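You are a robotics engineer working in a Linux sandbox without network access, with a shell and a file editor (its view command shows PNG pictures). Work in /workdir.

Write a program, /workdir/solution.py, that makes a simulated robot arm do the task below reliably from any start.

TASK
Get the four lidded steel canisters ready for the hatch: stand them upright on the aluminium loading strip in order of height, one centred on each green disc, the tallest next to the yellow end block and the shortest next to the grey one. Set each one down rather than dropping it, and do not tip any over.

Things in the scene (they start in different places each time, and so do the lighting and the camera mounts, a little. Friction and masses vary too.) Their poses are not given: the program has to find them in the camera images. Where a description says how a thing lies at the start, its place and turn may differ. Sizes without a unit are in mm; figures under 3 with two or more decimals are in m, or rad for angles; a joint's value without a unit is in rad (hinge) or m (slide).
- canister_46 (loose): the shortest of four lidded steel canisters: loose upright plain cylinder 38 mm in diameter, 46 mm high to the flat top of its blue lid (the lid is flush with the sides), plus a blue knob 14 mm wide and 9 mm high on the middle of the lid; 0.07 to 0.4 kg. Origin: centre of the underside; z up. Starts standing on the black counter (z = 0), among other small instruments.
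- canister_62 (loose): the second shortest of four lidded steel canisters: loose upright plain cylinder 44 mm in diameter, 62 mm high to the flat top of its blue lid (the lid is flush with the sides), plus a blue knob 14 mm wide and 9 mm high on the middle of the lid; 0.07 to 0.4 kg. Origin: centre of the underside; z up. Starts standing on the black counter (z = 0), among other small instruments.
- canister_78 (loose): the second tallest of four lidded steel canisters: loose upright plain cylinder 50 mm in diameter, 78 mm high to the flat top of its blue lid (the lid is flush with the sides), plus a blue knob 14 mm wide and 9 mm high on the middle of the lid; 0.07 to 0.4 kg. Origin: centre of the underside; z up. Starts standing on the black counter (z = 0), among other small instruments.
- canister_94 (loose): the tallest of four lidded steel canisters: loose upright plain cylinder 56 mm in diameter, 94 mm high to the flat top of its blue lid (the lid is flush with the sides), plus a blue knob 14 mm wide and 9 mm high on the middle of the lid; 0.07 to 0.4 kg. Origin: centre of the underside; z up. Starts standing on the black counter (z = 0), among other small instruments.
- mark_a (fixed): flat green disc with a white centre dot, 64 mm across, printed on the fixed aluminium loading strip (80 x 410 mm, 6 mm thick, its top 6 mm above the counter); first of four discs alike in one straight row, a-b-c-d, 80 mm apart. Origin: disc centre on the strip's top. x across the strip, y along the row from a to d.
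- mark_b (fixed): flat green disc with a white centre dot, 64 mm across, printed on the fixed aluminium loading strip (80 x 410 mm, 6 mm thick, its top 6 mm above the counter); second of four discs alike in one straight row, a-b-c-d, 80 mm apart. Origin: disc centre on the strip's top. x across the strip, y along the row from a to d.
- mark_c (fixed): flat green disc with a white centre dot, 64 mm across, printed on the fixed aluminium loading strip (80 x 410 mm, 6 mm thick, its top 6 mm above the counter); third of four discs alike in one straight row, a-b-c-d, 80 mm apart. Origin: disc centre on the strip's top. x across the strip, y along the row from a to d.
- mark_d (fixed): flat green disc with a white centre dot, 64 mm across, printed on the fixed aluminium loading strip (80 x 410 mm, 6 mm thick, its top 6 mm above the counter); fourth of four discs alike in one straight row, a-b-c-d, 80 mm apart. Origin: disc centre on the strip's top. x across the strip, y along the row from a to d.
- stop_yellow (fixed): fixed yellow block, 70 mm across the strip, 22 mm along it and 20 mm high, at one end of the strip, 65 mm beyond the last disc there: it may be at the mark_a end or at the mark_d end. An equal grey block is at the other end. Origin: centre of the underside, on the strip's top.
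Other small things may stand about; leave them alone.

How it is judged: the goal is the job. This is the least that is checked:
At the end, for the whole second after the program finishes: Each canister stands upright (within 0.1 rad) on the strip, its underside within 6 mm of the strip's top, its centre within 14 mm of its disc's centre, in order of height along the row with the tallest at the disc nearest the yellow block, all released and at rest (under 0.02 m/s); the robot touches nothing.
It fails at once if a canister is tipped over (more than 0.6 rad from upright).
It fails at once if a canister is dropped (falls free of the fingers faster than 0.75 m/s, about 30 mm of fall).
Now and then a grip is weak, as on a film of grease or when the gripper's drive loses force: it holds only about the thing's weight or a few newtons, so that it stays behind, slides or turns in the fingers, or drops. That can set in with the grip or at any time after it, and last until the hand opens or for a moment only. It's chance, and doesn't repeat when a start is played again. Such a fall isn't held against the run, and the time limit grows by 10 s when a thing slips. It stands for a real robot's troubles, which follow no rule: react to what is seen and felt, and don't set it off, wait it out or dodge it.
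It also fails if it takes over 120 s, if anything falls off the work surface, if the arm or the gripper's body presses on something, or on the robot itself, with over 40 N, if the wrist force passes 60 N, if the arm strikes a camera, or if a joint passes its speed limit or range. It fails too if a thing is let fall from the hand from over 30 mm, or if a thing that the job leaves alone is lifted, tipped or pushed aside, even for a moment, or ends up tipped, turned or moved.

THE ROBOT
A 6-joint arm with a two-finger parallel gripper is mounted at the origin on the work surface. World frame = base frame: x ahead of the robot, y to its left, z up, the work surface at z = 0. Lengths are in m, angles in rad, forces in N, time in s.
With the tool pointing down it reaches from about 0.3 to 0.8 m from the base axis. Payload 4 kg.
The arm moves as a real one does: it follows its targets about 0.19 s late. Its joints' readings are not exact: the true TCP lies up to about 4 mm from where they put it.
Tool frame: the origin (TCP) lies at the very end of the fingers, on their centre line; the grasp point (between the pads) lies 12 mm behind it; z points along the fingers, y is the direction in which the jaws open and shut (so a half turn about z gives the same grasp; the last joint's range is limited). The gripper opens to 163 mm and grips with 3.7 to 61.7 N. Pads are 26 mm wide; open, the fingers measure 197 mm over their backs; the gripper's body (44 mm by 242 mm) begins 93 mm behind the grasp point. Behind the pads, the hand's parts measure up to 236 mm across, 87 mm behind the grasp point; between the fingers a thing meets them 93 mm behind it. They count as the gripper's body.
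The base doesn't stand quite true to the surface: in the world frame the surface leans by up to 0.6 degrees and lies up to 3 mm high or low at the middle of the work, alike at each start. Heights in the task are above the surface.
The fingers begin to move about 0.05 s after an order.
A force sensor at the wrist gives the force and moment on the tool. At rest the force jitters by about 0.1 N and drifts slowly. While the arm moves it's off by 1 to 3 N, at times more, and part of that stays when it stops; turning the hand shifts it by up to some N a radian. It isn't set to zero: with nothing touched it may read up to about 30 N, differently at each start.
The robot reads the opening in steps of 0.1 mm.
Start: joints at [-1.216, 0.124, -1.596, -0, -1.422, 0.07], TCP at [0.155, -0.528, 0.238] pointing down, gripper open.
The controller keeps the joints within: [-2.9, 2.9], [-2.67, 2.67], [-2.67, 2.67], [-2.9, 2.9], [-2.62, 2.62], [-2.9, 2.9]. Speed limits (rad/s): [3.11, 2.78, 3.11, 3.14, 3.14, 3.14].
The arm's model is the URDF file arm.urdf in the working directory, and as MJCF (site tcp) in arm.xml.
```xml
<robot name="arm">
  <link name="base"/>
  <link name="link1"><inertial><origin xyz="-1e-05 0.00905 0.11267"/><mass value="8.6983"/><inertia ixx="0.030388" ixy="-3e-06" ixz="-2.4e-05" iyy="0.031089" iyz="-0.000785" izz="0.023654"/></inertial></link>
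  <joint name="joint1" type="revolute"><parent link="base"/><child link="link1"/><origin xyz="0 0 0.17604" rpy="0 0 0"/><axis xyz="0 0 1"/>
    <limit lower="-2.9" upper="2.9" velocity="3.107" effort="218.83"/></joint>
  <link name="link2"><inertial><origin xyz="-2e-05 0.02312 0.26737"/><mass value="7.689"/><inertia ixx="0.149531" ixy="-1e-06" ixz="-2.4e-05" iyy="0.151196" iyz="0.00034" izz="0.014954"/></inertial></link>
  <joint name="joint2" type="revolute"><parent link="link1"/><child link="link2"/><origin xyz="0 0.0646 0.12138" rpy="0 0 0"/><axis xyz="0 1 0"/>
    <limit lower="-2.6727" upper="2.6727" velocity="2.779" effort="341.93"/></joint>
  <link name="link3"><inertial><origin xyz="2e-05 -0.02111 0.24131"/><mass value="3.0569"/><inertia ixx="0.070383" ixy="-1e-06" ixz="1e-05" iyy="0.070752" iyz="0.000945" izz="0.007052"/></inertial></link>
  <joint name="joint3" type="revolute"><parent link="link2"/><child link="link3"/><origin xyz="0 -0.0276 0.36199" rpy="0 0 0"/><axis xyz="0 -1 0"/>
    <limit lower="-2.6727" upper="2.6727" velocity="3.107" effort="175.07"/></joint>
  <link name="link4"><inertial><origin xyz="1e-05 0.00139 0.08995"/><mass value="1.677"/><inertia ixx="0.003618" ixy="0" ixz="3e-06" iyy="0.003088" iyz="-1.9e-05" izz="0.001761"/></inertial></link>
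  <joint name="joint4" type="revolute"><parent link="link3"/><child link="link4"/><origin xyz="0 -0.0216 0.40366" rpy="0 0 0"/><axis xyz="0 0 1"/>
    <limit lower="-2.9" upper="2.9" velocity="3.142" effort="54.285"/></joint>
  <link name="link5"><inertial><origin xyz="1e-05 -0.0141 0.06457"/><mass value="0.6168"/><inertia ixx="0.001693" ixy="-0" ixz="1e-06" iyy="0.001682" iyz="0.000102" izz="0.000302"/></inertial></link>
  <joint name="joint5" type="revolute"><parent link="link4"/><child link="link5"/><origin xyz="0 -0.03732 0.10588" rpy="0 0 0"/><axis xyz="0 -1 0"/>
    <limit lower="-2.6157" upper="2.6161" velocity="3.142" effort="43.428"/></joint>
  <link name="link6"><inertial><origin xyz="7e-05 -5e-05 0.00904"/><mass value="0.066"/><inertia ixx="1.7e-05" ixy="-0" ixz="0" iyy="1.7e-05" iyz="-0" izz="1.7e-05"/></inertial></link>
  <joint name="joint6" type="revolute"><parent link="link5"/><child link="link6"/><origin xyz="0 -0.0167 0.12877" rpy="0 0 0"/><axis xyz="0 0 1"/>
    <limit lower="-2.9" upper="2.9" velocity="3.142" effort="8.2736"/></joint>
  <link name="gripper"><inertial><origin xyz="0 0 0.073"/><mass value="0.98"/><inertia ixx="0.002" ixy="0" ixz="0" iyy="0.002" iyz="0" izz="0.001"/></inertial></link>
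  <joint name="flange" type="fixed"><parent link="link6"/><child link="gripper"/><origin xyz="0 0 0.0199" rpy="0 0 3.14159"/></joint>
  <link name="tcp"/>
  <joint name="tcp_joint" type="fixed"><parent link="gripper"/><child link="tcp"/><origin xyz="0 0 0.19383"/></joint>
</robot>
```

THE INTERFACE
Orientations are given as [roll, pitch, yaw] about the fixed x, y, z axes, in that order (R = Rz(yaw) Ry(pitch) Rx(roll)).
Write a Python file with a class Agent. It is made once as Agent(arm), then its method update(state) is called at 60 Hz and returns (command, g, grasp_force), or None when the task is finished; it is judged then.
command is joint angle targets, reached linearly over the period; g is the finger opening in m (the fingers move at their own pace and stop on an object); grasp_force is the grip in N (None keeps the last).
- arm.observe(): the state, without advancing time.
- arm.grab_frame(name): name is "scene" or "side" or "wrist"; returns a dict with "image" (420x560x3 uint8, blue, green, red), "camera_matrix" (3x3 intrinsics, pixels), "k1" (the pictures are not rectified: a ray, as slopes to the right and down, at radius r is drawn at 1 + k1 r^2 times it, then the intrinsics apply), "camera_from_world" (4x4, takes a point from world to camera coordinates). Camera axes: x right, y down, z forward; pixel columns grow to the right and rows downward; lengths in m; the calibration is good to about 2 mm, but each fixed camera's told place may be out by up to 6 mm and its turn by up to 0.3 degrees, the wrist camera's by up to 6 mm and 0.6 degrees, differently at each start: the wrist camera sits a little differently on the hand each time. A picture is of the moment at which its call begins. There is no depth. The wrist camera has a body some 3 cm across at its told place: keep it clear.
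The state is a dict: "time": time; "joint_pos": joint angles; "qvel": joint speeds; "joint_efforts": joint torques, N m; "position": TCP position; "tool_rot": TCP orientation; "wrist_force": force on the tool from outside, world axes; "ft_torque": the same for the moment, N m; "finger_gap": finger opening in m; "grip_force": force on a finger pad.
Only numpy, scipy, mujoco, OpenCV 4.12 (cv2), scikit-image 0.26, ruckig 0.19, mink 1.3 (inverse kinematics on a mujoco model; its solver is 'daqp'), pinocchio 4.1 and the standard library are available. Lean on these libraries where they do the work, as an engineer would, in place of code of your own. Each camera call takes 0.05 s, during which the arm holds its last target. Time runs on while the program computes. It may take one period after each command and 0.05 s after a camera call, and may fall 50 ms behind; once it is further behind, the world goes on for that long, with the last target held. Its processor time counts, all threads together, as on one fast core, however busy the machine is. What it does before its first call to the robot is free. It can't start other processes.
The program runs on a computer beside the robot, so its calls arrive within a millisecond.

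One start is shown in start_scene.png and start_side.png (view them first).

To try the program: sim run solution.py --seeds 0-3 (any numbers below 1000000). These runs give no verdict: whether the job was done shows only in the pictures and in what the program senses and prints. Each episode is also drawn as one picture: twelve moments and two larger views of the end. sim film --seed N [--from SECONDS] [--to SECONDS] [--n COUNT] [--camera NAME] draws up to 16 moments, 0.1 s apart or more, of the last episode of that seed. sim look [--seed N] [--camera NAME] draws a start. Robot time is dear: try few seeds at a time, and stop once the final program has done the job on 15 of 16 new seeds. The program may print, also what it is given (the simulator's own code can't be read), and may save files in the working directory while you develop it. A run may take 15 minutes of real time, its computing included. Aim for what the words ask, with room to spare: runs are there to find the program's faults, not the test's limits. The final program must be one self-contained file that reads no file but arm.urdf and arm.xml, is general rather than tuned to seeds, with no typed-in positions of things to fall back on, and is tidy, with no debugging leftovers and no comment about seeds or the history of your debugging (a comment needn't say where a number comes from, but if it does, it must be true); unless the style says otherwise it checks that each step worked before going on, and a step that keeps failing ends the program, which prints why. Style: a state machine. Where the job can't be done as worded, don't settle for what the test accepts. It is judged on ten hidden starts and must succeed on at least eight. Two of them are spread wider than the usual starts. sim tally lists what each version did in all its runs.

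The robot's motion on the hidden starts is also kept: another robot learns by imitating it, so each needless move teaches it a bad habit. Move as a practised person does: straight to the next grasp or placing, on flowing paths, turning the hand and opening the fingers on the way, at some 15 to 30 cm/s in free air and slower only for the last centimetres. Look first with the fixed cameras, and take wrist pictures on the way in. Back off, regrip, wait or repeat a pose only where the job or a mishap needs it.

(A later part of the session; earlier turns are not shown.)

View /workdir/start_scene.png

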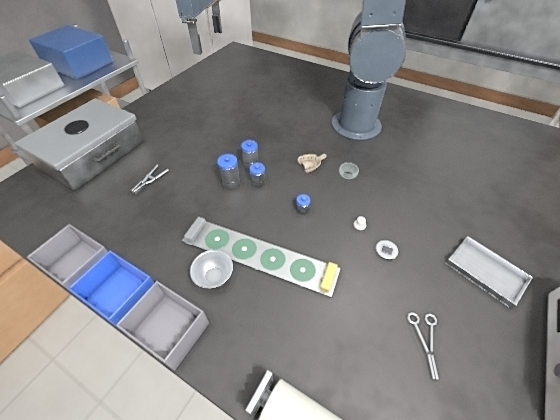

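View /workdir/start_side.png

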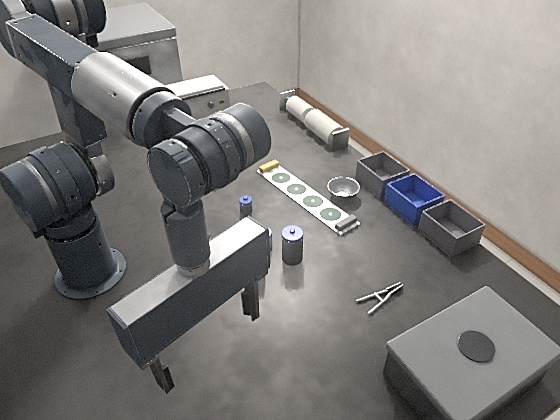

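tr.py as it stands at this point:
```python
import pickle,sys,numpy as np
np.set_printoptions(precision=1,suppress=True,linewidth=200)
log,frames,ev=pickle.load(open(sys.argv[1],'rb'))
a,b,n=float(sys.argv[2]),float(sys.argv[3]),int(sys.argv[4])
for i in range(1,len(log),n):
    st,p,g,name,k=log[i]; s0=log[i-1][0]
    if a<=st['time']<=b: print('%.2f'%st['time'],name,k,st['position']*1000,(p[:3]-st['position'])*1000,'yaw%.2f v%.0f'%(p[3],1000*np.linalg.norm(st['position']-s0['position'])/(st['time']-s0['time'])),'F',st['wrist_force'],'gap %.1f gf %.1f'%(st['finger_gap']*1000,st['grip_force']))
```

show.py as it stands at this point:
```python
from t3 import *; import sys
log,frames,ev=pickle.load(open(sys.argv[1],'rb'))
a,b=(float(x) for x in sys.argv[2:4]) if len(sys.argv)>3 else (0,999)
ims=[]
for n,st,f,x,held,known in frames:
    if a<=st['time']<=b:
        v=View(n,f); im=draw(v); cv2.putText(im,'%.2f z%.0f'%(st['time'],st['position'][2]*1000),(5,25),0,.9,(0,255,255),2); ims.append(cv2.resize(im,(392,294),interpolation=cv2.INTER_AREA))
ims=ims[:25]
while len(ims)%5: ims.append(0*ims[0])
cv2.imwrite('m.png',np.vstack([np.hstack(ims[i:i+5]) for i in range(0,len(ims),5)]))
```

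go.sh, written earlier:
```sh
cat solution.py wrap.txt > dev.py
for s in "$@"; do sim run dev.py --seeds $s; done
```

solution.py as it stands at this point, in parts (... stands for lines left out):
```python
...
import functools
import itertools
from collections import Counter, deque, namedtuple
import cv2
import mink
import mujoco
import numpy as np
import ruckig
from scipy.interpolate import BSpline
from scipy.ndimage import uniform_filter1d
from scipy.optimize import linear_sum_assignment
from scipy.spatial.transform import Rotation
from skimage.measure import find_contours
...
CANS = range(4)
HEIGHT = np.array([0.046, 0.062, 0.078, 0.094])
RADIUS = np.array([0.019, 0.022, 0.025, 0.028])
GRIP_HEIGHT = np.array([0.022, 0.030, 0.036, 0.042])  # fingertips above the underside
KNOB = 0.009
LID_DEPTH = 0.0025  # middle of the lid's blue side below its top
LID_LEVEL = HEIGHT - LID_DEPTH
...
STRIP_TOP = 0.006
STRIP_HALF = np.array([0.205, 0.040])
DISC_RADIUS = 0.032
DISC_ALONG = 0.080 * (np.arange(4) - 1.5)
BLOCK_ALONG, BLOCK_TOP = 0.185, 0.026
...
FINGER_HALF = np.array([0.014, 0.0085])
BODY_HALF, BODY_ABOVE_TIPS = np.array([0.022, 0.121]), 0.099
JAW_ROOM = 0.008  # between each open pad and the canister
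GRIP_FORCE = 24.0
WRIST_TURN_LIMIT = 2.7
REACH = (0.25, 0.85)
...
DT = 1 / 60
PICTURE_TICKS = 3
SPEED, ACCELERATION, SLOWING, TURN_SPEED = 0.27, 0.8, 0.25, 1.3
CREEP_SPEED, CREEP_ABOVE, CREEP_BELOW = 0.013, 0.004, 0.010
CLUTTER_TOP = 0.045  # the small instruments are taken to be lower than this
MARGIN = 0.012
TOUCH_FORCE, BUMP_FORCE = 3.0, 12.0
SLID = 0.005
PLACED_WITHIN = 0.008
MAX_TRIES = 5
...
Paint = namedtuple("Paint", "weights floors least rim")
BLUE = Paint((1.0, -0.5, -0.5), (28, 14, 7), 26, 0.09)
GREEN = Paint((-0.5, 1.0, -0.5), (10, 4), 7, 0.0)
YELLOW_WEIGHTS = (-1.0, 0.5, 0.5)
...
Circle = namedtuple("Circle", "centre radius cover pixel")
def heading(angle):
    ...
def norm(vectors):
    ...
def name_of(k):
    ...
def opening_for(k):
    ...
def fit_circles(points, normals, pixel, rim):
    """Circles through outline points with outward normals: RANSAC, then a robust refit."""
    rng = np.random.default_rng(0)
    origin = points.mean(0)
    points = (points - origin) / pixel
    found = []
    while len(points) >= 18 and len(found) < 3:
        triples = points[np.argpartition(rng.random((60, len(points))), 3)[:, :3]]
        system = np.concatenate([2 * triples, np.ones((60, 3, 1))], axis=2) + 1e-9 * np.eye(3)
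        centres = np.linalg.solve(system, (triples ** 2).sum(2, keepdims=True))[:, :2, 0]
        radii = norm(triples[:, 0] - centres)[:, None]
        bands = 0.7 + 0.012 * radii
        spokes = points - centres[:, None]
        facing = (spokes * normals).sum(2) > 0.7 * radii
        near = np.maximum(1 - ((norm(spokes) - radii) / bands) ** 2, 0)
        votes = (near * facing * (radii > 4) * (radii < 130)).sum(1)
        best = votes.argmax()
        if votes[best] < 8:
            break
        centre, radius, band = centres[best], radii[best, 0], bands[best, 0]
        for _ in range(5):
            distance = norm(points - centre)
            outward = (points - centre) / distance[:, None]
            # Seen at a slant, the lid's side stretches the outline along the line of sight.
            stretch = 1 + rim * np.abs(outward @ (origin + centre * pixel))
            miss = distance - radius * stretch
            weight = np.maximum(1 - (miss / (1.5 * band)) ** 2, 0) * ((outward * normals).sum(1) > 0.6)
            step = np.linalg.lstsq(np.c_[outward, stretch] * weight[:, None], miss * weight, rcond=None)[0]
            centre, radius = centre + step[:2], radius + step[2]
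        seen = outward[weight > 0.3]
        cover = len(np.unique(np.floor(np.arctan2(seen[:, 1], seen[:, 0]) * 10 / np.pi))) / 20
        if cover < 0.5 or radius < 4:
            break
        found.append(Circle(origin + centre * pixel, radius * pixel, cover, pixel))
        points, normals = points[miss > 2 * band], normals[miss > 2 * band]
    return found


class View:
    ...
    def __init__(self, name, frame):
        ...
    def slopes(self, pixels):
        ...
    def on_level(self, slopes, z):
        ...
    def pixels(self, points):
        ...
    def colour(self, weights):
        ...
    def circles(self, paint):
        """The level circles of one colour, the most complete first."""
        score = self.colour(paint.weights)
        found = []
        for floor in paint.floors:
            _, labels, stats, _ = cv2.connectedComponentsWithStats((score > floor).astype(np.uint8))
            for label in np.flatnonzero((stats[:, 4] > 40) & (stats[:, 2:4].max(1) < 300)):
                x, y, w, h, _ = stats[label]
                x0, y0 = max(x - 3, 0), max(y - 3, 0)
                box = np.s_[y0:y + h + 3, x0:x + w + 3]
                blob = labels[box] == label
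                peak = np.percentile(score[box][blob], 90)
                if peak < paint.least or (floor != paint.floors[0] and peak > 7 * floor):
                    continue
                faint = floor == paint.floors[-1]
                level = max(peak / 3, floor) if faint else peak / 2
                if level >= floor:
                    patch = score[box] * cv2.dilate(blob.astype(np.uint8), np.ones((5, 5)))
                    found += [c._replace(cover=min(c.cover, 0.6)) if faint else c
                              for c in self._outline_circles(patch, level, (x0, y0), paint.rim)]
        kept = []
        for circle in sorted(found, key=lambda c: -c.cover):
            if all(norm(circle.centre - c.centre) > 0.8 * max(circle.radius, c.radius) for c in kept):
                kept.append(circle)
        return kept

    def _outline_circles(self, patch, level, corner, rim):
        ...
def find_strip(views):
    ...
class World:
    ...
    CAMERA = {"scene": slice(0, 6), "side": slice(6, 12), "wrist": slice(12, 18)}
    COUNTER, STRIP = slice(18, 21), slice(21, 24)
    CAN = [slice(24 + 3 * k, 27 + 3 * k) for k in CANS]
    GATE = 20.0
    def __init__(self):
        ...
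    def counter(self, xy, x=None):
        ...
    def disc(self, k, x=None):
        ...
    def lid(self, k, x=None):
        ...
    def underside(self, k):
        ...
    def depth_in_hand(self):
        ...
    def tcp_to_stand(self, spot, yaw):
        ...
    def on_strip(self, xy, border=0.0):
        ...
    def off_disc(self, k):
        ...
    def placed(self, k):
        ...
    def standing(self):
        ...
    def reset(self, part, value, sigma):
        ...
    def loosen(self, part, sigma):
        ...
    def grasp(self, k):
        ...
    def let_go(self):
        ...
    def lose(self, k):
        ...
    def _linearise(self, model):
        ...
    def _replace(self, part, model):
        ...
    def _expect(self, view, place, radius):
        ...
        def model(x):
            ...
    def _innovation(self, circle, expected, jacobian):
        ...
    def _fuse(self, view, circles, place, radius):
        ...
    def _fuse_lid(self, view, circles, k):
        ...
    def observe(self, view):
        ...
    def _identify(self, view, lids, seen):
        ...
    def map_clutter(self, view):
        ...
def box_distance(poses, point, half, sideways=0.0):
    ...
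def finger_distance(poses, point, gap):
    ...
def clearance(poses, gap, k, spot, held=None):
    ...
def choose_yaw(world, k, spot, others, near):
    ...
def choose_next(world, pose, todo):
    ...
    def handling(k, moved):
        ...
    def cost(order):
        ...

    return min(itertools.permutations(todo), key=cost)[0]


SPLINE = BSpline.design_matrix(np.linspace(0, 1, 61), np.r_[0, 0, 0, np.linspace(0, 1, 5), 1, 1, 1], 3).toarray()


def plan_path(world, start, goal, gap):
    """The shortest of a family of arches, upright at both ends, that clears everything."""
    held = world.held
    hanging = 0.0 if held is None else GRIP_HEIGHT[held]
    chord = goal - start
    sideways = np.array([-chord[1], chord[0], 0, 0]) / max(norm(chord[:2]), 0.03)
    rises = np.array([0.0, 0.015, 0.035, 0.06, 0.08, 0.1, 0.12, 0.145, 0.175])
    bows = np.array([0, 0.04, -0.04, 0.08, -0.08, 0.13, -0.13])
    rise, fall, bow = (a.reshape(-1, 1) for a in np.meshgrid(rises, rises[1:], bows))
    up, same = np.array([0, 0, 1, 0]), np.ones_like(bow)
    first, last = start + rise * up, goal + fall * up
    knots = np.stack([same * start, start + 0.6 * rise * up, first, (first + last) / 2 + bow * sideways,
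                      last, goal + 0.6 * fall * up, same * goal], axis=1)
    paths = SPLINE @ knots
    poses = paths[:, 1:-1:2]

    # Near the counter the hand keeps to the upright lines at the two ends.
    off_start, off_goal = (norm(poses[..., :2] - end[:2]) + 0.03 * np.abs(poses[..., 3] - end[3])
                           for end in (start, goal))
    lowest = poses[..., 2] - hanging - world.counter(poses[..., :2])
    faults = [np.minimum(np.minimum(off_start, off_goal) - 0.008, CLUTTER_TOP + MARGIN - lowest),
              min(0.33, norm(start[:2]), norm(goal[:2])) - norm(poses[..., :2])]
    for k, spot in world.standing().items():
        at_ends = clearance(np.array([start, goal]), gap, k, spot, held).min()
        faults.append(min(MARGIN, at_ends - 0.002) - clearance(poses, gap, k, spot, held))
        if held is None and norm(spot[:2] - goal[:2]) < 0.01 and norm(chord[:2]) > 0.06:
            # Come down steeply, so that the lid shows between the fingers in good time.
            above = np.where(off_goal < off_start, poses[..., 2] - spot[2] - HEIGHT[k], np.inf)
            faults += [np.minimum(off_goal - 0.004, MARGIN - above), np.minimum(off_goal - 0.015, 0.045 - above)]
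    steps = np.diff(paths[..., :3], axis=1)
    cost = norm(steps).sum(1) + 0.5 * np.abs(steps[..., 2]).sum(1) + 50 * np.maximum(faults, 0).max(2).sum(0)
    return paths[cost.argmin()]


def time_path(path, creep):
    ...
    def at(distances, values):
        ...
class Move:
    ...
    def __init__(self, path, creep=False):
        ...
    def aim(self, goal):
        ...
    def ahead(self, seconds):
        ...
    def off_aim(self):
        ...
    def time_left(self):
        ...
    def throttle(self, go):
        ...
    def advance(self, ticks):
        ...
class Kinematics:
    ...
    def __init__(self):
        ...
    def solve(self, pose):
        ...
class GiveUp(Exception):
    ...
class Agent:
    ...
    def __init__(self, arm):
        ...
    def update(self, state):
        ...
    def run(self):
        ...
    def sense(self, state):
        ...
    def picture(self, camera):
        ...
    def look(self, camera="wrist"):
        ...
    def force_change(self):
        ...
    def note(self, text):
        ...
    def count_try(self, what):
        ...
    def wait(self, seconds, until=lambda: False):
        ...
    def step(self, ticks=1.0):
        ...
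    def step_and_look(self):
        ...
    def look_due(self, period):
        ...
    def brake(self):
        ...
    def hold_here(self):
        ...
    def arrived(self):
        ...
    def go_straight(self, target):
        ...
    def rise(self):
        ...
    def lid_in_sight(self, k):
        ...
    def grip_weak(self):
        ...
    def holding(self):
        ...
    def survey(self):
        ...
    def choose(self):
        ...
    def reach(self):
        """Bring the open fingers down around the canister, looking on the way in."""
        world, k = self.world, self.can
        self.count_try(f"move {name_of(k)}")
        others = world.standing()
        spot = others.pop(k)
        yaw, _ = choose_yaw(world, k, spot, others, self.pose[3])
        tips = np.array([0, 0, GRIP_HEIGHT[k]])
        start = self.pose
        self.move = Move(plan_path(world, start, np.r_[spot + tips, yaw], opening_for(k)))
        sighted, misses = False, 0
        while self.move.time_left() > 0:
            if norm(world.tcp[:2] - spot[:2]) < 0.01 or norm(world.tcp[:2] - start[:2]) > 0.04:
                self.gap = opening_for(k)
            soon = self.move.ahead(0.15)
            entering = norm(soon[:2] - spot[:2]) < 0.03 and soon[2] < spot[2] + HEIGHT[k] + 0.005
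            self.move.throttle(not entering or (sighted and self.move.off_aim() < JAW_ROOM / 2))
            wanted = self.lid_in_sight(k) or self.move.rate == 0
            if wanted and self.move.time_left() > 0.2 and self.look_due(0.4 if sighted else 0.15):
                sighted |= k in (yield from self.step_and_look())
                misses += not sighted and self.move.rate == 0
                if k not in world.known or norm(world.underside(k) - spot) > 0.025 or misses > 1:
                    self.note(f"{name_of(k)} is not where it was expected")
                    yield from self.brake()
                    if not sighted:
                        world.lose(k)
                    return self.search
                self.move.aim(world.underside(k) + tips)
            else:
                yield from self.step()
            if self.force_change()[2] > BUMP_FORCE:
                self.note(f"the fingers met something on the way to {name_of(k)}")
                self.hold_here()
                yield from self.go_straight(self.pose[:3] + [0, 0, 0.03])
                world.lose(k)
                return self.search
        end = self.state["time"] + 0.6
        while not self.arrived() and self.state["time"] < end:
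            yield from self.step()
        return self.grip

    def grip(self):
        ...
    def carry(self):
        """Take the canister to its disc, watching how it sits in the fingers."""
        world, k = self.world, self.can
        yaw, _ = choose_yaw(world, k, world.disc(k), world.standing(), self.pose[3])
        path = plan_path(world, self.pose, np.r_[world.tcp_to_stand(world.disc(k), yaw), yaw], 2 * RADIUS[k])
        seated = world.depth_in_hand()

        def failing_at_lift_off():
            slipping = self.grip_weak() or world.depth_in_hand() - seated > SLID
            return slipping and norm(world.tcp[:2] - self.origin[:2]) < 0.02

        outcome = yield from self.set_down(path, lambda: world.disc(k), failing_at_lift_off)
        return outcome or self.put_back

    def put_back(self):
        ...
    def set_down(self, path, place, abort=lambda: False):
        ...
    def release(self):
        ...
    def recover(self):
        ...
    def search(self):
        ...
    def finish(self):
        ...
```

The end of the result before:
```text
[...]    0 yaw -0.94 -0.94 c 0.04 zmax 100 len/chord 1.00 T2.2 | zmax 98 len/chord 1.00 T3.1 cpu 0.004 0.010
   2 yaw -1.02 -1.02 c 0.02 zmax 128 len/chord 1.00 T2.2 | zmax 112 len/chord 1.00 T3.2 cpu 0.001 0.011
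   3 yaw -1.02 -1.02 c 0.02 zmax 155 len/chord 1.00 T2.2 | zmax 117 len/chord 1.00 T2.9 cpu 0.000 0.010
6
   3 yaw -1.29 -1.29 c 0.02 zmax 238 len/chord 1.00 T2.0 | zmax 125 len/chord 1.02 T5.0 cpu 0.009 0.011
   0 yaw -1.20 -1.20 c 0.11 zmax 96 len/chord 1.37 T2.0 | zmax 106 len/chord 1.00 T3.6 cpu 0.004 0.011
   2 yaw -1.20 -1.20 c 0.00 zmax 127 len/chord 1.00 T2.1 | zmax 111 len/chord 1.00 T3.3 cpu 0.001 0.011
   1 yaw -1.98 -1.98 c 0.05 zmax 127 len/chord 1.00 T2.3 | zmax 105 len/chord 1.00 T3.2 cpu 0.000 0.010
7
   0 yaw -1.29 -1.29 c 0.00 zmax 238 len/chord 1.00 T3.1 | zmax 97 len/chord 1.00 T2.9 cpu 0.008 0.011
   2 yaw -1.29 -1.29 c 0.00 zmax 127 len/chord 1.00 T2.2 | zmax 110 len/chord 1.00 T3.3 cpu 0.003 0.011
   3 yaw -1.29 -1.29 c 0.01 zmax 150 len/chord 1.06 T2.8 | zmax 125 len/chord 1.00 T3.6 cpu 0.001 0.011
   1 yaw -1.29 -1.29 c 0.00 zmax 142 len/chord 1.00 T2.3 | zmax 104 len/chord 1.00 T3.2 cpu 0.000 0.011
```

```bash
cd /workdir; python - <<'E'
s=open('solution.py').read()
def rep(a,b):
    global s
    assert s.count(a)==1,(s.count(a),a)
    s=s.replace(a,b)
rep("def plan_path(world, start, goal, gap):","def plan_path(world, start, goal, gaps):")
rep('''        at_ends = clearance(np.array([start, goal]), gap, k, spot, held).min()
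        faults.append(min(MARGIN, at_ends - 0.002) - clearance(poses, gap, k, spot, held))
''','''        for gap in gaps:
            at_ends = clearance(np.array([start, goal]), gap, k, spot, held).min()
            faults.append(min(MARGIN, at_ends - 0.002) - clearance(poses, gap, k, spot, held))
''')
rep("np.r_[spot + tips, yaw], opening_for(k)))","np.r_[spot + tips, yaw], [min(self.gap, opening_for(3)), opening_for(k)]))")
rep("yaw], 2 * RADIUS[k])","yaw], [2 * RADIUS[k]])")
open('solution.py','w').write(s)
E
bash go.sh 26 20 31 21 | grep -v "^1 run"
```

```text
seed 26: ran (24.02 s, 0.06 s of it while the program computed)
  peaks (forces smoothed over 0.04 s; joint_speed as a share of its limit): {'wrist_N': 18.44, 'joint_speed': 0.26}
  printed:
      5.8 s  canister_46 stands 1.1 mm from its disc's centre
     10.6 s  canister_78 stands 1.1 mm from its disc's centre
     16.7 s  canister_94 stands 0.6 mm from its disc's centre
     21.5 s  canister_62 stands 1.2 mm from its disc's centre
     22.6 s  all four canisters stand on their discs {0, 1, 2, 3} [np.float64(2.3), np.float64(1.2), np.float64(1.3), np.float64(2.0)]
    /workdir/runs/r004.pkl [ -0.5  -1.5  -1.6   6.4   3.2 -11.   -3.    5.    1.3]
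seed 26 drawn, picture: /workdir/pics/film_14_26.png
seed 20: ran (28.12 s, 0.06 s of it while the program computed)
  peaks (forces smoothed over 0.04 s; joint_speed as a share of its limit): {'wrist_N': 19.62, 'joint_speed': 0.24}
  printed:
      4.1 s  the grip on canister_94 is failing
      5.5 s  no touch-down was felt under canister_94
      5.7 s  canister_94 stands 327.0 mm from its disc's centre
      9.8 s  canister_94 stands 0.4 mm from its disc's centre
     15.3 s  canister_46 stands 0.7 mm from its disc's centre
     20.1 s  canister_78 stands 1.0 mm from its disc's centre
     25.6 s  canister_62 stands 0.5 mm from its disc's centre
     26.7 s  all four canisters stand on their discs {0, 1, 2, 3} [np.float64(1.0), np.float64(0.7), np.float64(1.2), np.float64(2.0)]
    /workdir/runs/r005.pkl [-1.8  0.3 -0.5  6.2  3.6 -3.3 -2.  14.7  3.8]
seed 20 drawn, picture: /workdir/pics/film_15_20.png
seed 31: ran (26.99 s, 0.06 s of it while the program computed)
  peaks (forces smoothed over 0.04 s; joint_speed as a share of its limit): {'wrist_N': 14.5, 'joint_speed': 0.24}
  printed:
      7.9 s  canister_46 stands 0.6 mm from its disc's centre
     13.7 s  canister_94 stands 0.2 mm from its disc's centre
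     18.5 s  canister_78 stands 0.4 mm from its disc's centre
     24.4 s  canister_62 stands 0.8 mm from its disc's centre
     25.6 s  all four canisters stand on their discs {0, 1, 2} [np.float64(0.7), np.float64(1.1), np.float64(0.7), np.float64(1.6)]
    /workdir/runs/r006.pkl [ -5.    2.6  -3.    2.4  -5.2 -14.4  -1.8   8.   -2. ]
seed 31 drawn, picture: /workdir/pics/film_16_31.png
seed 21: ran (24.3 s, 0.05 s of it while the program computed)
  peaks (forces smoothed over 0.04 s; joint_speed as a share of its limit): {'wrist_N': 17.62, 'joint_speed': 0.26}
  printed:
      6.3 s  canister_62 stands 0.2 mm from its disc's centre
     11.6 s  canister_46 stands 0.7 mm from its disc's centre
     16.9 s  canister_78 stands 0.9 mm from its disc's centre
     21.8 s  canister_94 stands 1.1 mm from its disc's centre
     22.9 s  all four canisters stand on their discs {0, 1, 2, 3} [np.float64(1.3), np.float64(2.1), np.float64(2.5), np.float64(1.4)]
    /workdir/runs/r007.pkl [-0.4 -0.  -2.1 -4.9 -4.9 -5.1 -1.7  6.6  2.6]
seed 21 drawn, picture: /workdir/pics/film_17_21.png
```

```bash
cd /workdir; python tr.py runs/r005.pkl 2.9 7.6 4; python show.py runs/r005.pkl 2 8
```

View /workdir/m.png

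View /workdir/pics/film_16_31.png

```text
2.93 reach 3 [ 458.5 -115.8   73.7] [  0.2   0.5 -22.5] yaw-1.29 v132 F [12.3 -1.6  2.6] gap 72.0 gf 0.0
3.00 reach 3 [ 458.5 -115.6   65.3] [  0.1   0.3 -18.9] yaw-1.29 v120 F [11.3 -2.1  2.7] gap 72.0 gf 0.0
3.07 reach 3 [ 458.4 -115.5   57.9] [  0.3   0.2 -15.1] yaw-1.29 v103 F [11.6 -3.   2.9] gap 72.0 gf 0.0
3.13 reach 3 [ 458.3 -115.4   51.8] [  0.4   0.2 -11.4] yaw-1.29 v84 F [11.4 -1.9  3.1] gap 72.0 gf 0.0
3.20 reach 3 [ 458.3 -115.4   47.2] [ 0.4  0.1 -7.9] yaw-1.29 v63 F [10.9 -2.1  1.8] gap 72.0 gf 0.0
3.27 reach 3 [ 458.4 -115.3   43.8] [ 0.3  0.1 -5.2] yaw-1.29 v40 F [11.6 -2.5  2.2] gap 72.0 gf 0.0
3.33 reach 3 [ 458.5 -115.3   41.7] [ 0.1  0.1 -3.1] yaw-1.29 v25 F [11.  -2.1  2.3] gap 72.0 gf 0.0
3.40 grip 3 [ 458.7 -115.3   40.4] [0.  0.  0.3] yaw-1.29 v15 F [11.  -2.4  2.5] gap 72.0 gf 0.0
3.47 grip 3 [ 458.7 -115.3   40.2] [0.  0.  0.6] yaw-1.29 v2 F [11.3 -2.3  2.6] gap 65.3 gf 0.0
3.53 carry 3 [ 458.7 -115.3   40.2] [-0.  -0.   0.8] yaw-1.29 v2 F [13.1 -1.3  5. ] gap 55.6 gf 24.0
3.65 carry 3 [ 458.7 -115.3   40.2] [-0.   0.   2.2] yaw-1.29 v2 F [11.  -2.4  2.6] gap 55.6 gf 24.0
3.72 carry 3 [ 458.7 -115.3   40.2] [-0.   0.   6.5] yaw-1.29 v2 F [11.5 -2.3  2.3] gap 55.7 gf 16.2
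3.78 carry 3 [ 458.5 -115.2   40.6] [ 0.2 -0.  14.1] yaw-1.29 v15 F [12.2 -2.1  1.4] gap 55.7 gf 14.5
3.85 carry 3 [ 456.9 -115.    42.5] [ 2.  -0.1 21.8] yaw-1.29 v49 F [10.6 -2.6  1.2] gap 55.7 gf 14.4
3.92 carry 3 [ 455.2 -114.7   46.9] [ 4.  -0.2 23.4] yaw-1.29 v88 F [11.6 -2.   0.1] gap 55.7 gf 14.4
3.98 carry 3 [ 455.6 -114.7   54.5] [ 3.6 -0.2 16.9] yaw-1.29 v129 F [11.4 -1.7  0.6] gap 55.7 gf 14.4
4.05 carry 3 [ 458.  -114.9   62.8] [1.2 0.  8.6] yaw-1.29 v120 F [12.2 -0.8  1.1] gap 55.7 gf 14.4
4.12 put_back 3 [ 460.2 -115.1   68.7] [-1.   0.2  2.6] yaw-1.29 v74 F [11.  -2.6  1.3] gap 55.7 gf 14.4
4.23 put_back 3 [ 460.3 -115.    71.3] [-1.1  0.1 -1.2] yaw-1.29 v10 F [11.9 -2.7  1.4] gap 55.7 gf 14.4
4.30 put_back 3 [ 459.9 -114.9   71.4] [-1.   0.  -3.4] yaw-1.29 v2 F [11.8 -2.4  2.2] gap 55.7 gf 14.4
4.37 put_back 3 [ 459.9 -114.9   71.4] [-1.   0.  -4.9] yaw-1.29 v2 F [11.5 -2.3  3.9] gap 55.7 gf 14.4
4.43 put_back 3 [ 459.7 -114.9   70.9] [-0.9 -0.  -5.4] yaw-1.29 v11 F [12.1 -1.9  3.6] gap 55.7 gf 14.4
4.50 put_back 3 [ 459.8 -114.9   69.8] [-1.  -0.  -5.2] yaw-1.29 v18 F [10.3 -2.5  4. ] gap 55.7 gf 14.4
4.57 put_back 3 [ 460.2 -115.    68.6] [-1.5  0.  -4.8] yaw-1.29 v21 F [10.8 -1.3  4.1] gap 55.7 gf 14.4
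4.63 put_back 3 [ 460.3 -115.    67.2] [-1.7  0.1 -4.3] yaw-1.29 v20 F [12.  -1.9  3.3] gap 55.7 gf 14.4
4.70 put_back 3 [ 460.2 -115.    65.8] [-1.6  0.  -3.8] yaw-1.29 v19 F [12.6 -2.1  4. ] gap 55.7 gf 14.4
4.77 put_back 3 [ 459.7 -114.9   64.5] [-1.1 -0.1 -3.4] yaw-1.29 v18 F [12.4 -2.3  3.7] gap 55.7 gf 14.4
4.83 put_back 3 [ 459.3 -114.8   63.4] [-0.7 -0.1 -3.1] yaw-1.29 v17 F [12.2 -2.   4.1] gap 55.7 gf 14.4
4.90 put_back 3 [ 459.1 -114.8   62.4] [-0.5 -0.2 -2.9] yaw-1.29 v15 F [11.9 -1.9  3.7] gap 55.7 gf 14.4
4.97 put_back 3 [ 459.  -114.8   61.4] [-0.4 -0.2 -2.8] yaw-1.29 v14 F [12.  -1.8  4. ] gap 55.7 gf 14.4
5.03 put_back 3 [ 458.9 -114.7   60.5] [-0.3 -0.2 -2.8] yaw-1.29 v14 F [11.9 -2.   3.9] gap 55.7 gf 14.4
5.10 put_back 3 [ 458.8 -114.8   59.5] [-0.2 -0.2 -2.7] yaw-1.29 v12 F [12.1 -1.8  4. ] gap 55.7 gf 14.4
5.17 put_back 3 [ 458.8 -114.7   58.6] [-0.2 -0.2 -2.6] yaw-1.29 v18 F [12.3 -1.7  3.8] gap 55.7 gf 14.4
5.23 put_back 3 [ 458.7 -114.7   57.7] [-0.1 -0.2 -2.6] yaw-1.29 v14 F [11.8 -2.   4.7] gap 55.7 gf 14.4
5.30 put_back 3 [ 458.7 -114.7   56.8] [-0.1 -0.2 -2.5] yaw-1.29 v16 F [12.  -2.3  4.4] gap 55.7 gf 14.4
5.37 put_back 3 [ 458.7 -114.7   55.9] [-0.1 -0.3 -2.5] yaw-1.29 v14 F [11.7 -2.5  3.8] gap 55.7 gf 14.4
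5.43 put_back 3 [ 458.7 -114.7   55. ] [-0.1 -0.2 -2.4] yaw-1.29 v13 F [11.7 -1.6  3.9] gap 55.7 gf 14.4
5.50 put_back 3 [ 458.7 -114.7   54.2] [-0.1 -0.2 -1.8] yaw-1.29 v13 F [11.8 -1.9  4.1] gap 55.7 gf 14.4
5.57 release 3 [ 458.6 -114.7   53.3] [-0.  -0.2 -1. ] yaw-1.29 v13 F [11.8 -1.9  4. ] gap 55.7 gf 14.4
5.63 release 3 [ 458.4 -114.7   52.7] [ 0.2 -0.3 -0.4] yaw-1.29 v13 F [11.1 -2.   2.5] gap 57.9 gf 0.0
5.75 reach 3 [ 458.1 -114.6   52.1] [ 0.5 -0.3  0.3] yaw-1.29 v3 F [10.9 -2.1  2.2] gap 70.3 gf 0.0
5.82 reach 3 [ 458.2 -114.6   52.1] [ 0.4 -0.1  0.6] yaw-1.29 v2 F [11.  -2.1  2. ] gap 71.5 gf 0.0
5.93 reach 3 [ 458.2 -114.6   52.1] [0.5 0.2 0.6] yaw-1.29 v3 F [11.1 -2.3  2.1] gap 71.9 gf 0.0
6.00 reach 3 [ 458.2 -114.7   52.1] [ 0.5  0.4 -0.7] yaw-1.29 v2 F [11.  -2.3  2.1] gap 72.0 gf 0.0
6.07 reach 3 [ 458.2 -114.7   52.1] [ 0.5  0.3 -4.4] yaw-1.29 v3 F [10.9 -2.3  2.1] gap 72.0 gf 0.0
6.13 reach 3 [ 458.9 -114.8   51.9] [-0.2  0.2 -8. ] yaw-1.29 v17 F [11.  -2.2  2.9] gap 72.0 gf 0.0
6.20 reach 3 [ 459.6 -114.9   50.4] [-0.9  0.2 -9.3] yaw-1.29 v33 F [11.4 -2.6  3.2] gap 72.0 gf 0.0
6.27 reach 3 [ 459.5 -114.9   47.5] [-0.8  0.2 -8.1] yaw-1.29 v49 F [11.3 -1.5  3.1] gap 72.0 gf 0.0
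6.33 reach 3 [ 458.8 -114.7   44.1] [-0.2  0.1 -5.1] yaw-1.29 v45 F [10.6 -2.6  2.8] gap 72.0 gf 0.0
6.40 grip 3 [ 458.1 -114.6   41.2] [ 0.6 -0.   0.1] yaw-1.29 v39 F [10.8 -1.9  1.8] gap 72.0 gf 0.0
6.47 grip 3 [ 457.7 -114.6   39.7] [ 1.  -0.1  1.6] yaw-1.29 v16 F [11.1 -2.7  1.9] gap 69.8 gf 0.0
6.53 grip 3 [ 457.7 -114.5   39.6] [ 1.  -0.1  1.7] yaw-1.29 v2 F [11.2 -2.4  2.2] gap 59.8 gf 0.0
6.65 carry 3 [ 457.7 -114.5   39.6] [ 0.9 -0.1  2.3] yaw-1.29 v1 F [11.1 -2.2  2.9] gap 55.6 gf 24.0
6.72 carry 3 [ 457.8 -114.6   39.7] [ 0.9 -0.1  5. ] yaw-1.29 v4 F [10.7 -2.2 -0.8] gap 55.6 gf 24.0
6.78 carry 3 [ 458.  -114.6   40.1] [ 0.7 -0.  10.6] yaw-1.29 v13 F [11.1 -2.  -1.1] gap 55.6 gf 24.0
6.85 carry 3 [ 457.4 -114.5   41.6] [ 1.3 -0.  18.9] yaw-1.29 v37 F [11.5 -2.8 -1. ] gap 55.6 gf 24.0
6.92 carry 3 [ 455.7 -114.3   45. ] [ 3.6  0.1 28.7] yaw-1.29 v72 F [10.5 -2.2 -2.1] gap 55.6 gf 24.0
6.98 carry 3 [ 455.1 -114.2   51.9] [ 8.   3.2 44. ] yaw-1.29 v130 F [10.  -2.8 -0.5] gap 55.6 gf 24.0
7.10 carry 3 [ 458.2 -114.    72.3] [ 9.7  6.9 31.8] yaw-1.29 v196 F [10.4 -2.6 -1.5] gap 55.6 gf 24.0
7.17 carry 3 [ 461.3 -112.8   84.6] [14.  11.8 25.6] yaw-1.29 v186 F [12.  -2.   0.3] gap 55.6 gf 24.0
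7.23 carry 3 [ 465.4 -110.1   95.3] [20.6 17.8 19.4] yaw-1.29 v172 F [12.2 -1.3 -0.1] gap 55.6 gf 24.0
7.30 carry 3 [ 471.4 -105.6  104.1] [27.6 24.2 13.8] yaw-1.29 v181 F [11.  -1.1  0.2] gap 55.6 gf 24.0
7.37 carry 3 [480.  -98.9 111.3] [32.3 29.4  8.6] yaw-1.29 v205 F [10.1 -2.9 -0.2] gap 55.6 gf 24.0
7.48 carry 3 [499.7 -82.6 119.3] [34.8 35.3  2.7] yaw-1.29 v248 F [11.5 -3.6  2.2] gap 55.6 gf 24.0
7.55 carry 3 [511.7 -71.8 121.6] [34.4 38.   1.2] yaw-1.29 v245 F [12.3 -4.  -1. ] gap 55.6 gf 24.0
```

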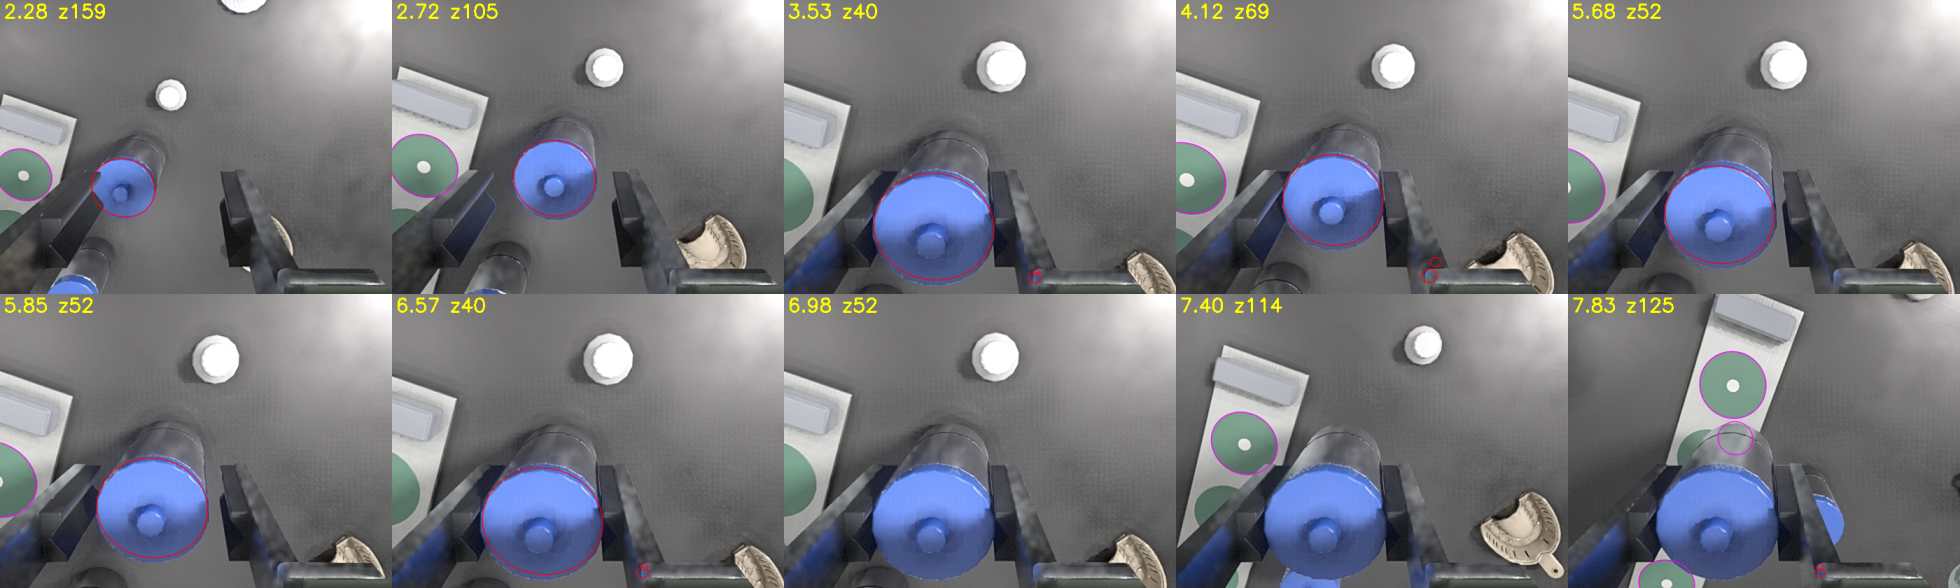

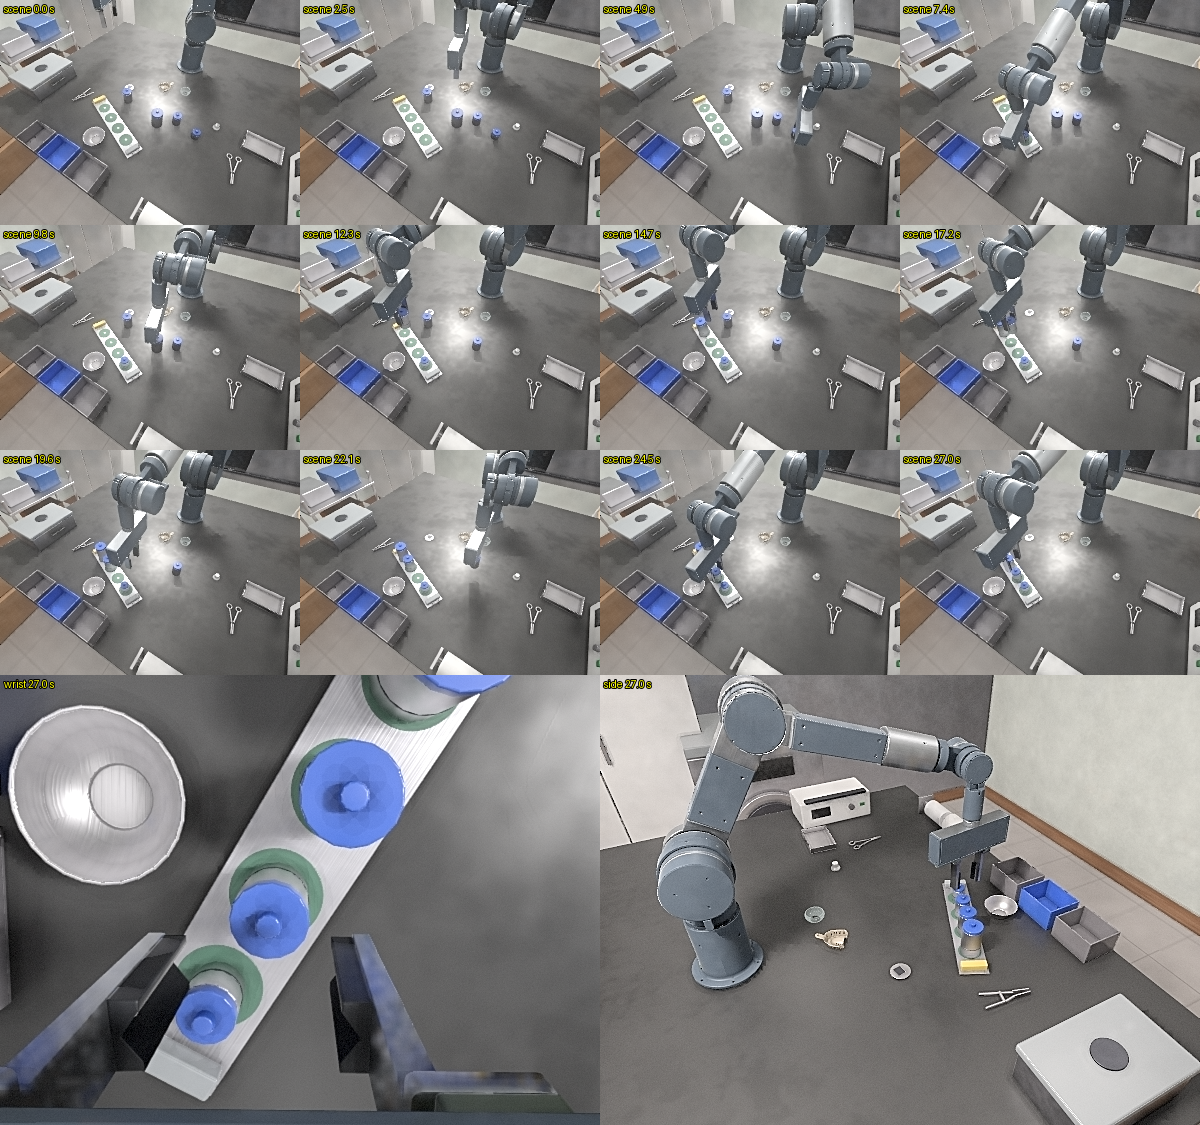

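```bash
cd /workdir; python - <<'E'
s=open('solution.py').read()
def rep(a,b):
    global s
    assert s.count(a)==1,(s.count(a),a)
    s=s.replace(a,b)
rep("for label in np.flatnonzero((stats[:, 4] > 40) & (stats[:, 2:4].max(1) < 300)):","for label in 1 + np.flatnonzero(stats[1:, cv2.CC_STAT_AREA] > 40):")
rep('''np.argpartition(rng.random((60, len(points))), 3)[:, :3]]''','''np.argpartition(rng.random((100, len(points))), 3)[:, :3]]''')
rep("np.ones((60, 3, 1))","np.ones((100, 3, 1))")
open('solution.py','w').write(s)
E
cat > t6.py <<'E'
import solution; from solution import *; import pickle,time,sys
np.set_printoptions(precision=1,suppress=True,linewidth=200)
for rim in (0.09,0.12):
  B=BLUE._replace(rim=rim); rows=[]; miss=0; tot=0; ts=[]
  for r in (1,2,4,5,6,7):
    log,frames,ev=pickle.load(open(f'runs/r{r:03d}.pkl','rb'))
    xe=frames[-1][3]; out=[]
    for i,(n,st,f,x,held,known) in enumerate(frames[:-1]):
        if n!='wrist': continue
        t=time.time(); v=View(n,f); L=v.circles(B); D=v.circles(GREEN); ts.append(time.time()-t)
        w=World(); w.x=frames[i+1][3].copy(); w.x[12:21]=xe[12:21]; w.held=held; w.tcp=st['position']; w.tool=Rotation.from_euler('xyz',st['tool_rot']).as_matrix()
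        if frames[i+1][4]!=held: continue
        for k in known:
            e,_=w._expect(v,functools.partial(w.lid,k),RADIUS[k])
            c=[c for c in L if norm(c.centre-e[:2])<.4*e[2] and abs(c.radius/e[2]-1)<.2]
            if k==held: tot+=1; miss+=not c
            if c and c[0].cover>.7 and k!=held: out.append((k,RADIUS[k]/e[2],norm(e[:2]),RADIUS[k]/c[0].radius-RADIUS[k]/e[2]))
        for k in CANS:
            e,_=w._expect(v,functools.partial(w.disc,k),.032)
            c=[c for c in D if norm(c.centre-e[:2])<.4*e[2]]
            if c and c[0].cover>.8: out.append((4,.032/e[2],norm(e[:2]),.032/c[0].radius-.032/e[2]))
    o=np.array(out); rows.append(o)
  o=np.vstack(rows); print(rim,'held missed',miss,tot,'cpu',np.mean(ts),np.max(ts))
  for k in range(5):
    print(k,[ '%.1f±%.1f(%d)'%(1000*np.median(q[:,3]),1000*q[:,3].std(),len(q)) if len(q) else '-' for q in [o[(o[:,0]==k)&(o[:,1]>a)&(o[:,1]<=b)] for a,b in ((0,.14),(.14,.18),(.18,.23),(.23,.5))]])
E
python t6.py
```

```text
0.09 held missed 6 114 cpu 0.026597661388163663 0.054612159729003906
0 ['-', '3.5±1.5(8)', '0.6±3.1(3)', '2.9±3.0(34)']
1 ['0.4±0.2(2)', '0.3±1.6(10)', '1.3±2.2(12)', '1.0±2.6(26)']
2 ['0.9±1.5(8)', '0.1±0.3(3)', '2.5±3.0(15)', '3.4±1.9(9)']
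3 ['0.4±1.0(8)', '-0.9±0.0(1)', '2.3±2.6(6)', '2.1±1.1(13)']
4 ['-', '-', '-1.1±0.6(9)', '0.7±1.9(55)']
0.12 held missed 15 114 cpu 0.02553428435812191 0.049573421478271484
0 ['-', '4.7±1.9(8)', '2.5±3.4(3)', '4.6±2.8(34)']
1 ['1.1±0.3(2)', '0.6±1.3(11)', '2.2±2.3(12)', '2.8±2.5(25)']
2 ['1.6±1.5(6)', '1.1±0.6(3)', '3.4±2.1(16)', '5.3±2.3(9)']
3 ['1.2±0.9(7)', '3.6±0.0(1)', '4.0±2.1(5)', '3.8±0.9(13)']
4 ['-', '-', '-1.1±0.6(9)', '0.7±1.9(55)']
```

```bash
cd /workdir; python - <<'E'
s=open('solution.py').read()
def rep(a,b):
    global s
    assert s.count(a)==1,(s.count(a),a)
    s=s.replace(a,b)
rep("bands = 0.7 + 0.012 * radii","bands = 0.6 + 0.02 * radii")
rep("        for _ in range(5):\n            distance","        for width in (3.0, 2.5, 2.0, 1.5, 1.3, 1.3):\n            distance")
rep("(miss / (1.5 * band))","(miss / (width * band))")
rep("(radii < 130)","(radii < 140)")
rep("rng.random((100, len(points))), 3)[:, :3]]","XX")
rep("points[np.argpartition(XX","points[rng.integers(len(points), size=(100, 3))]")
open('solution.py','w').write(s)
E
sed -i 's/for rim in (0.09,0.12)/for rim in (0.05,0.07,0.09)/' t6.py; python t6.py;  python t3.py | grep -v '{' | sed -n '1~2p'
```

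```text
0.05 held missed 2 114 cpu 0.024512684101961096 0.04901838302612305
0 ['-', '2.3±1.3(8)', '-1.7±3.5(4)', '0.6±3.9(34)']
1 ['-0.4±0.0(2)', '-0.4±1.4(11)', '0.5±2.3(12)', '-1.6±2.9(25)']
2 ['-0.0±0.8(7)', '-1.1±0.1(3)', '0.6±2.0(14)', '0.8±1.7(9)']
3 ['-0.8±0.8(8)', '-1.4±0.0(1)', '0.2±3.3(6)', '0.1±1.8(13)']
4 ['-', '-', '-1.1±0.7(9)', '0.7±1.9(56)']
0.07 held missed 2 114 cpu 0.02365624564034598 0.04735922813415527
0 ['-', '2.6±1.4(8)', '-0.5±8.6(5)', '1.6±3.6(34)']
1 ['-0.0±0.1(2)', '-0.0±1.9(12)', '0.8±2.3(12)', '-0.1±2.7(25)']
2 ['0.6±1.3(8)', '-0.5±0.1(3)', '1.1±2.2(15)', '2.1±1.7(9)']
3 ['-0.4±0.6(8)', '-0.9±0.0(1)', '1.3±2.9(6)', '1.1±1.4(13)']
4 ['-', '-', '-1.1±0.7(9)', '0.7±1.9(56)']
0.09 held missed 1 114 cpu 0.02358845399350536 0.046027183532714844
0 ['-', '3.0±1.6(8)', '0.7±8.7(5)', '2.7±3.3(35)']
1 ['0.4±0.2(2)', '0.2±2.1(13)', '1.3±2.5(12)', '1.0±2.6(26)']
2 ['1.3±1.5(8)', '0.1±0.3(3)', '2.3±3.0(16)', '3.4±1.9(9)']
3 ['0.2±0.8(8)', '-0.5±0.0(1)', '2.4±2.6(6)', '2.1±1.1(13)']
4 ['-', '-', '-1.1±0.7(9)', '0.7±1.9(56)']
Traceback (most recent call last):
  File "/workdir/t3.py", line 17, in <module>
    p=plan_path(w,pose,np.r_[w.underside(k)+[0,0,.03],-1.5],opening_for(k)); m=Move(p); t4=time.time()-t
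  File "/workdir/solution.py", line 507, in plan_path
    for gap in gaps:
               ^^^^
TypeError: 'numpy.float64' object is not iterable
```

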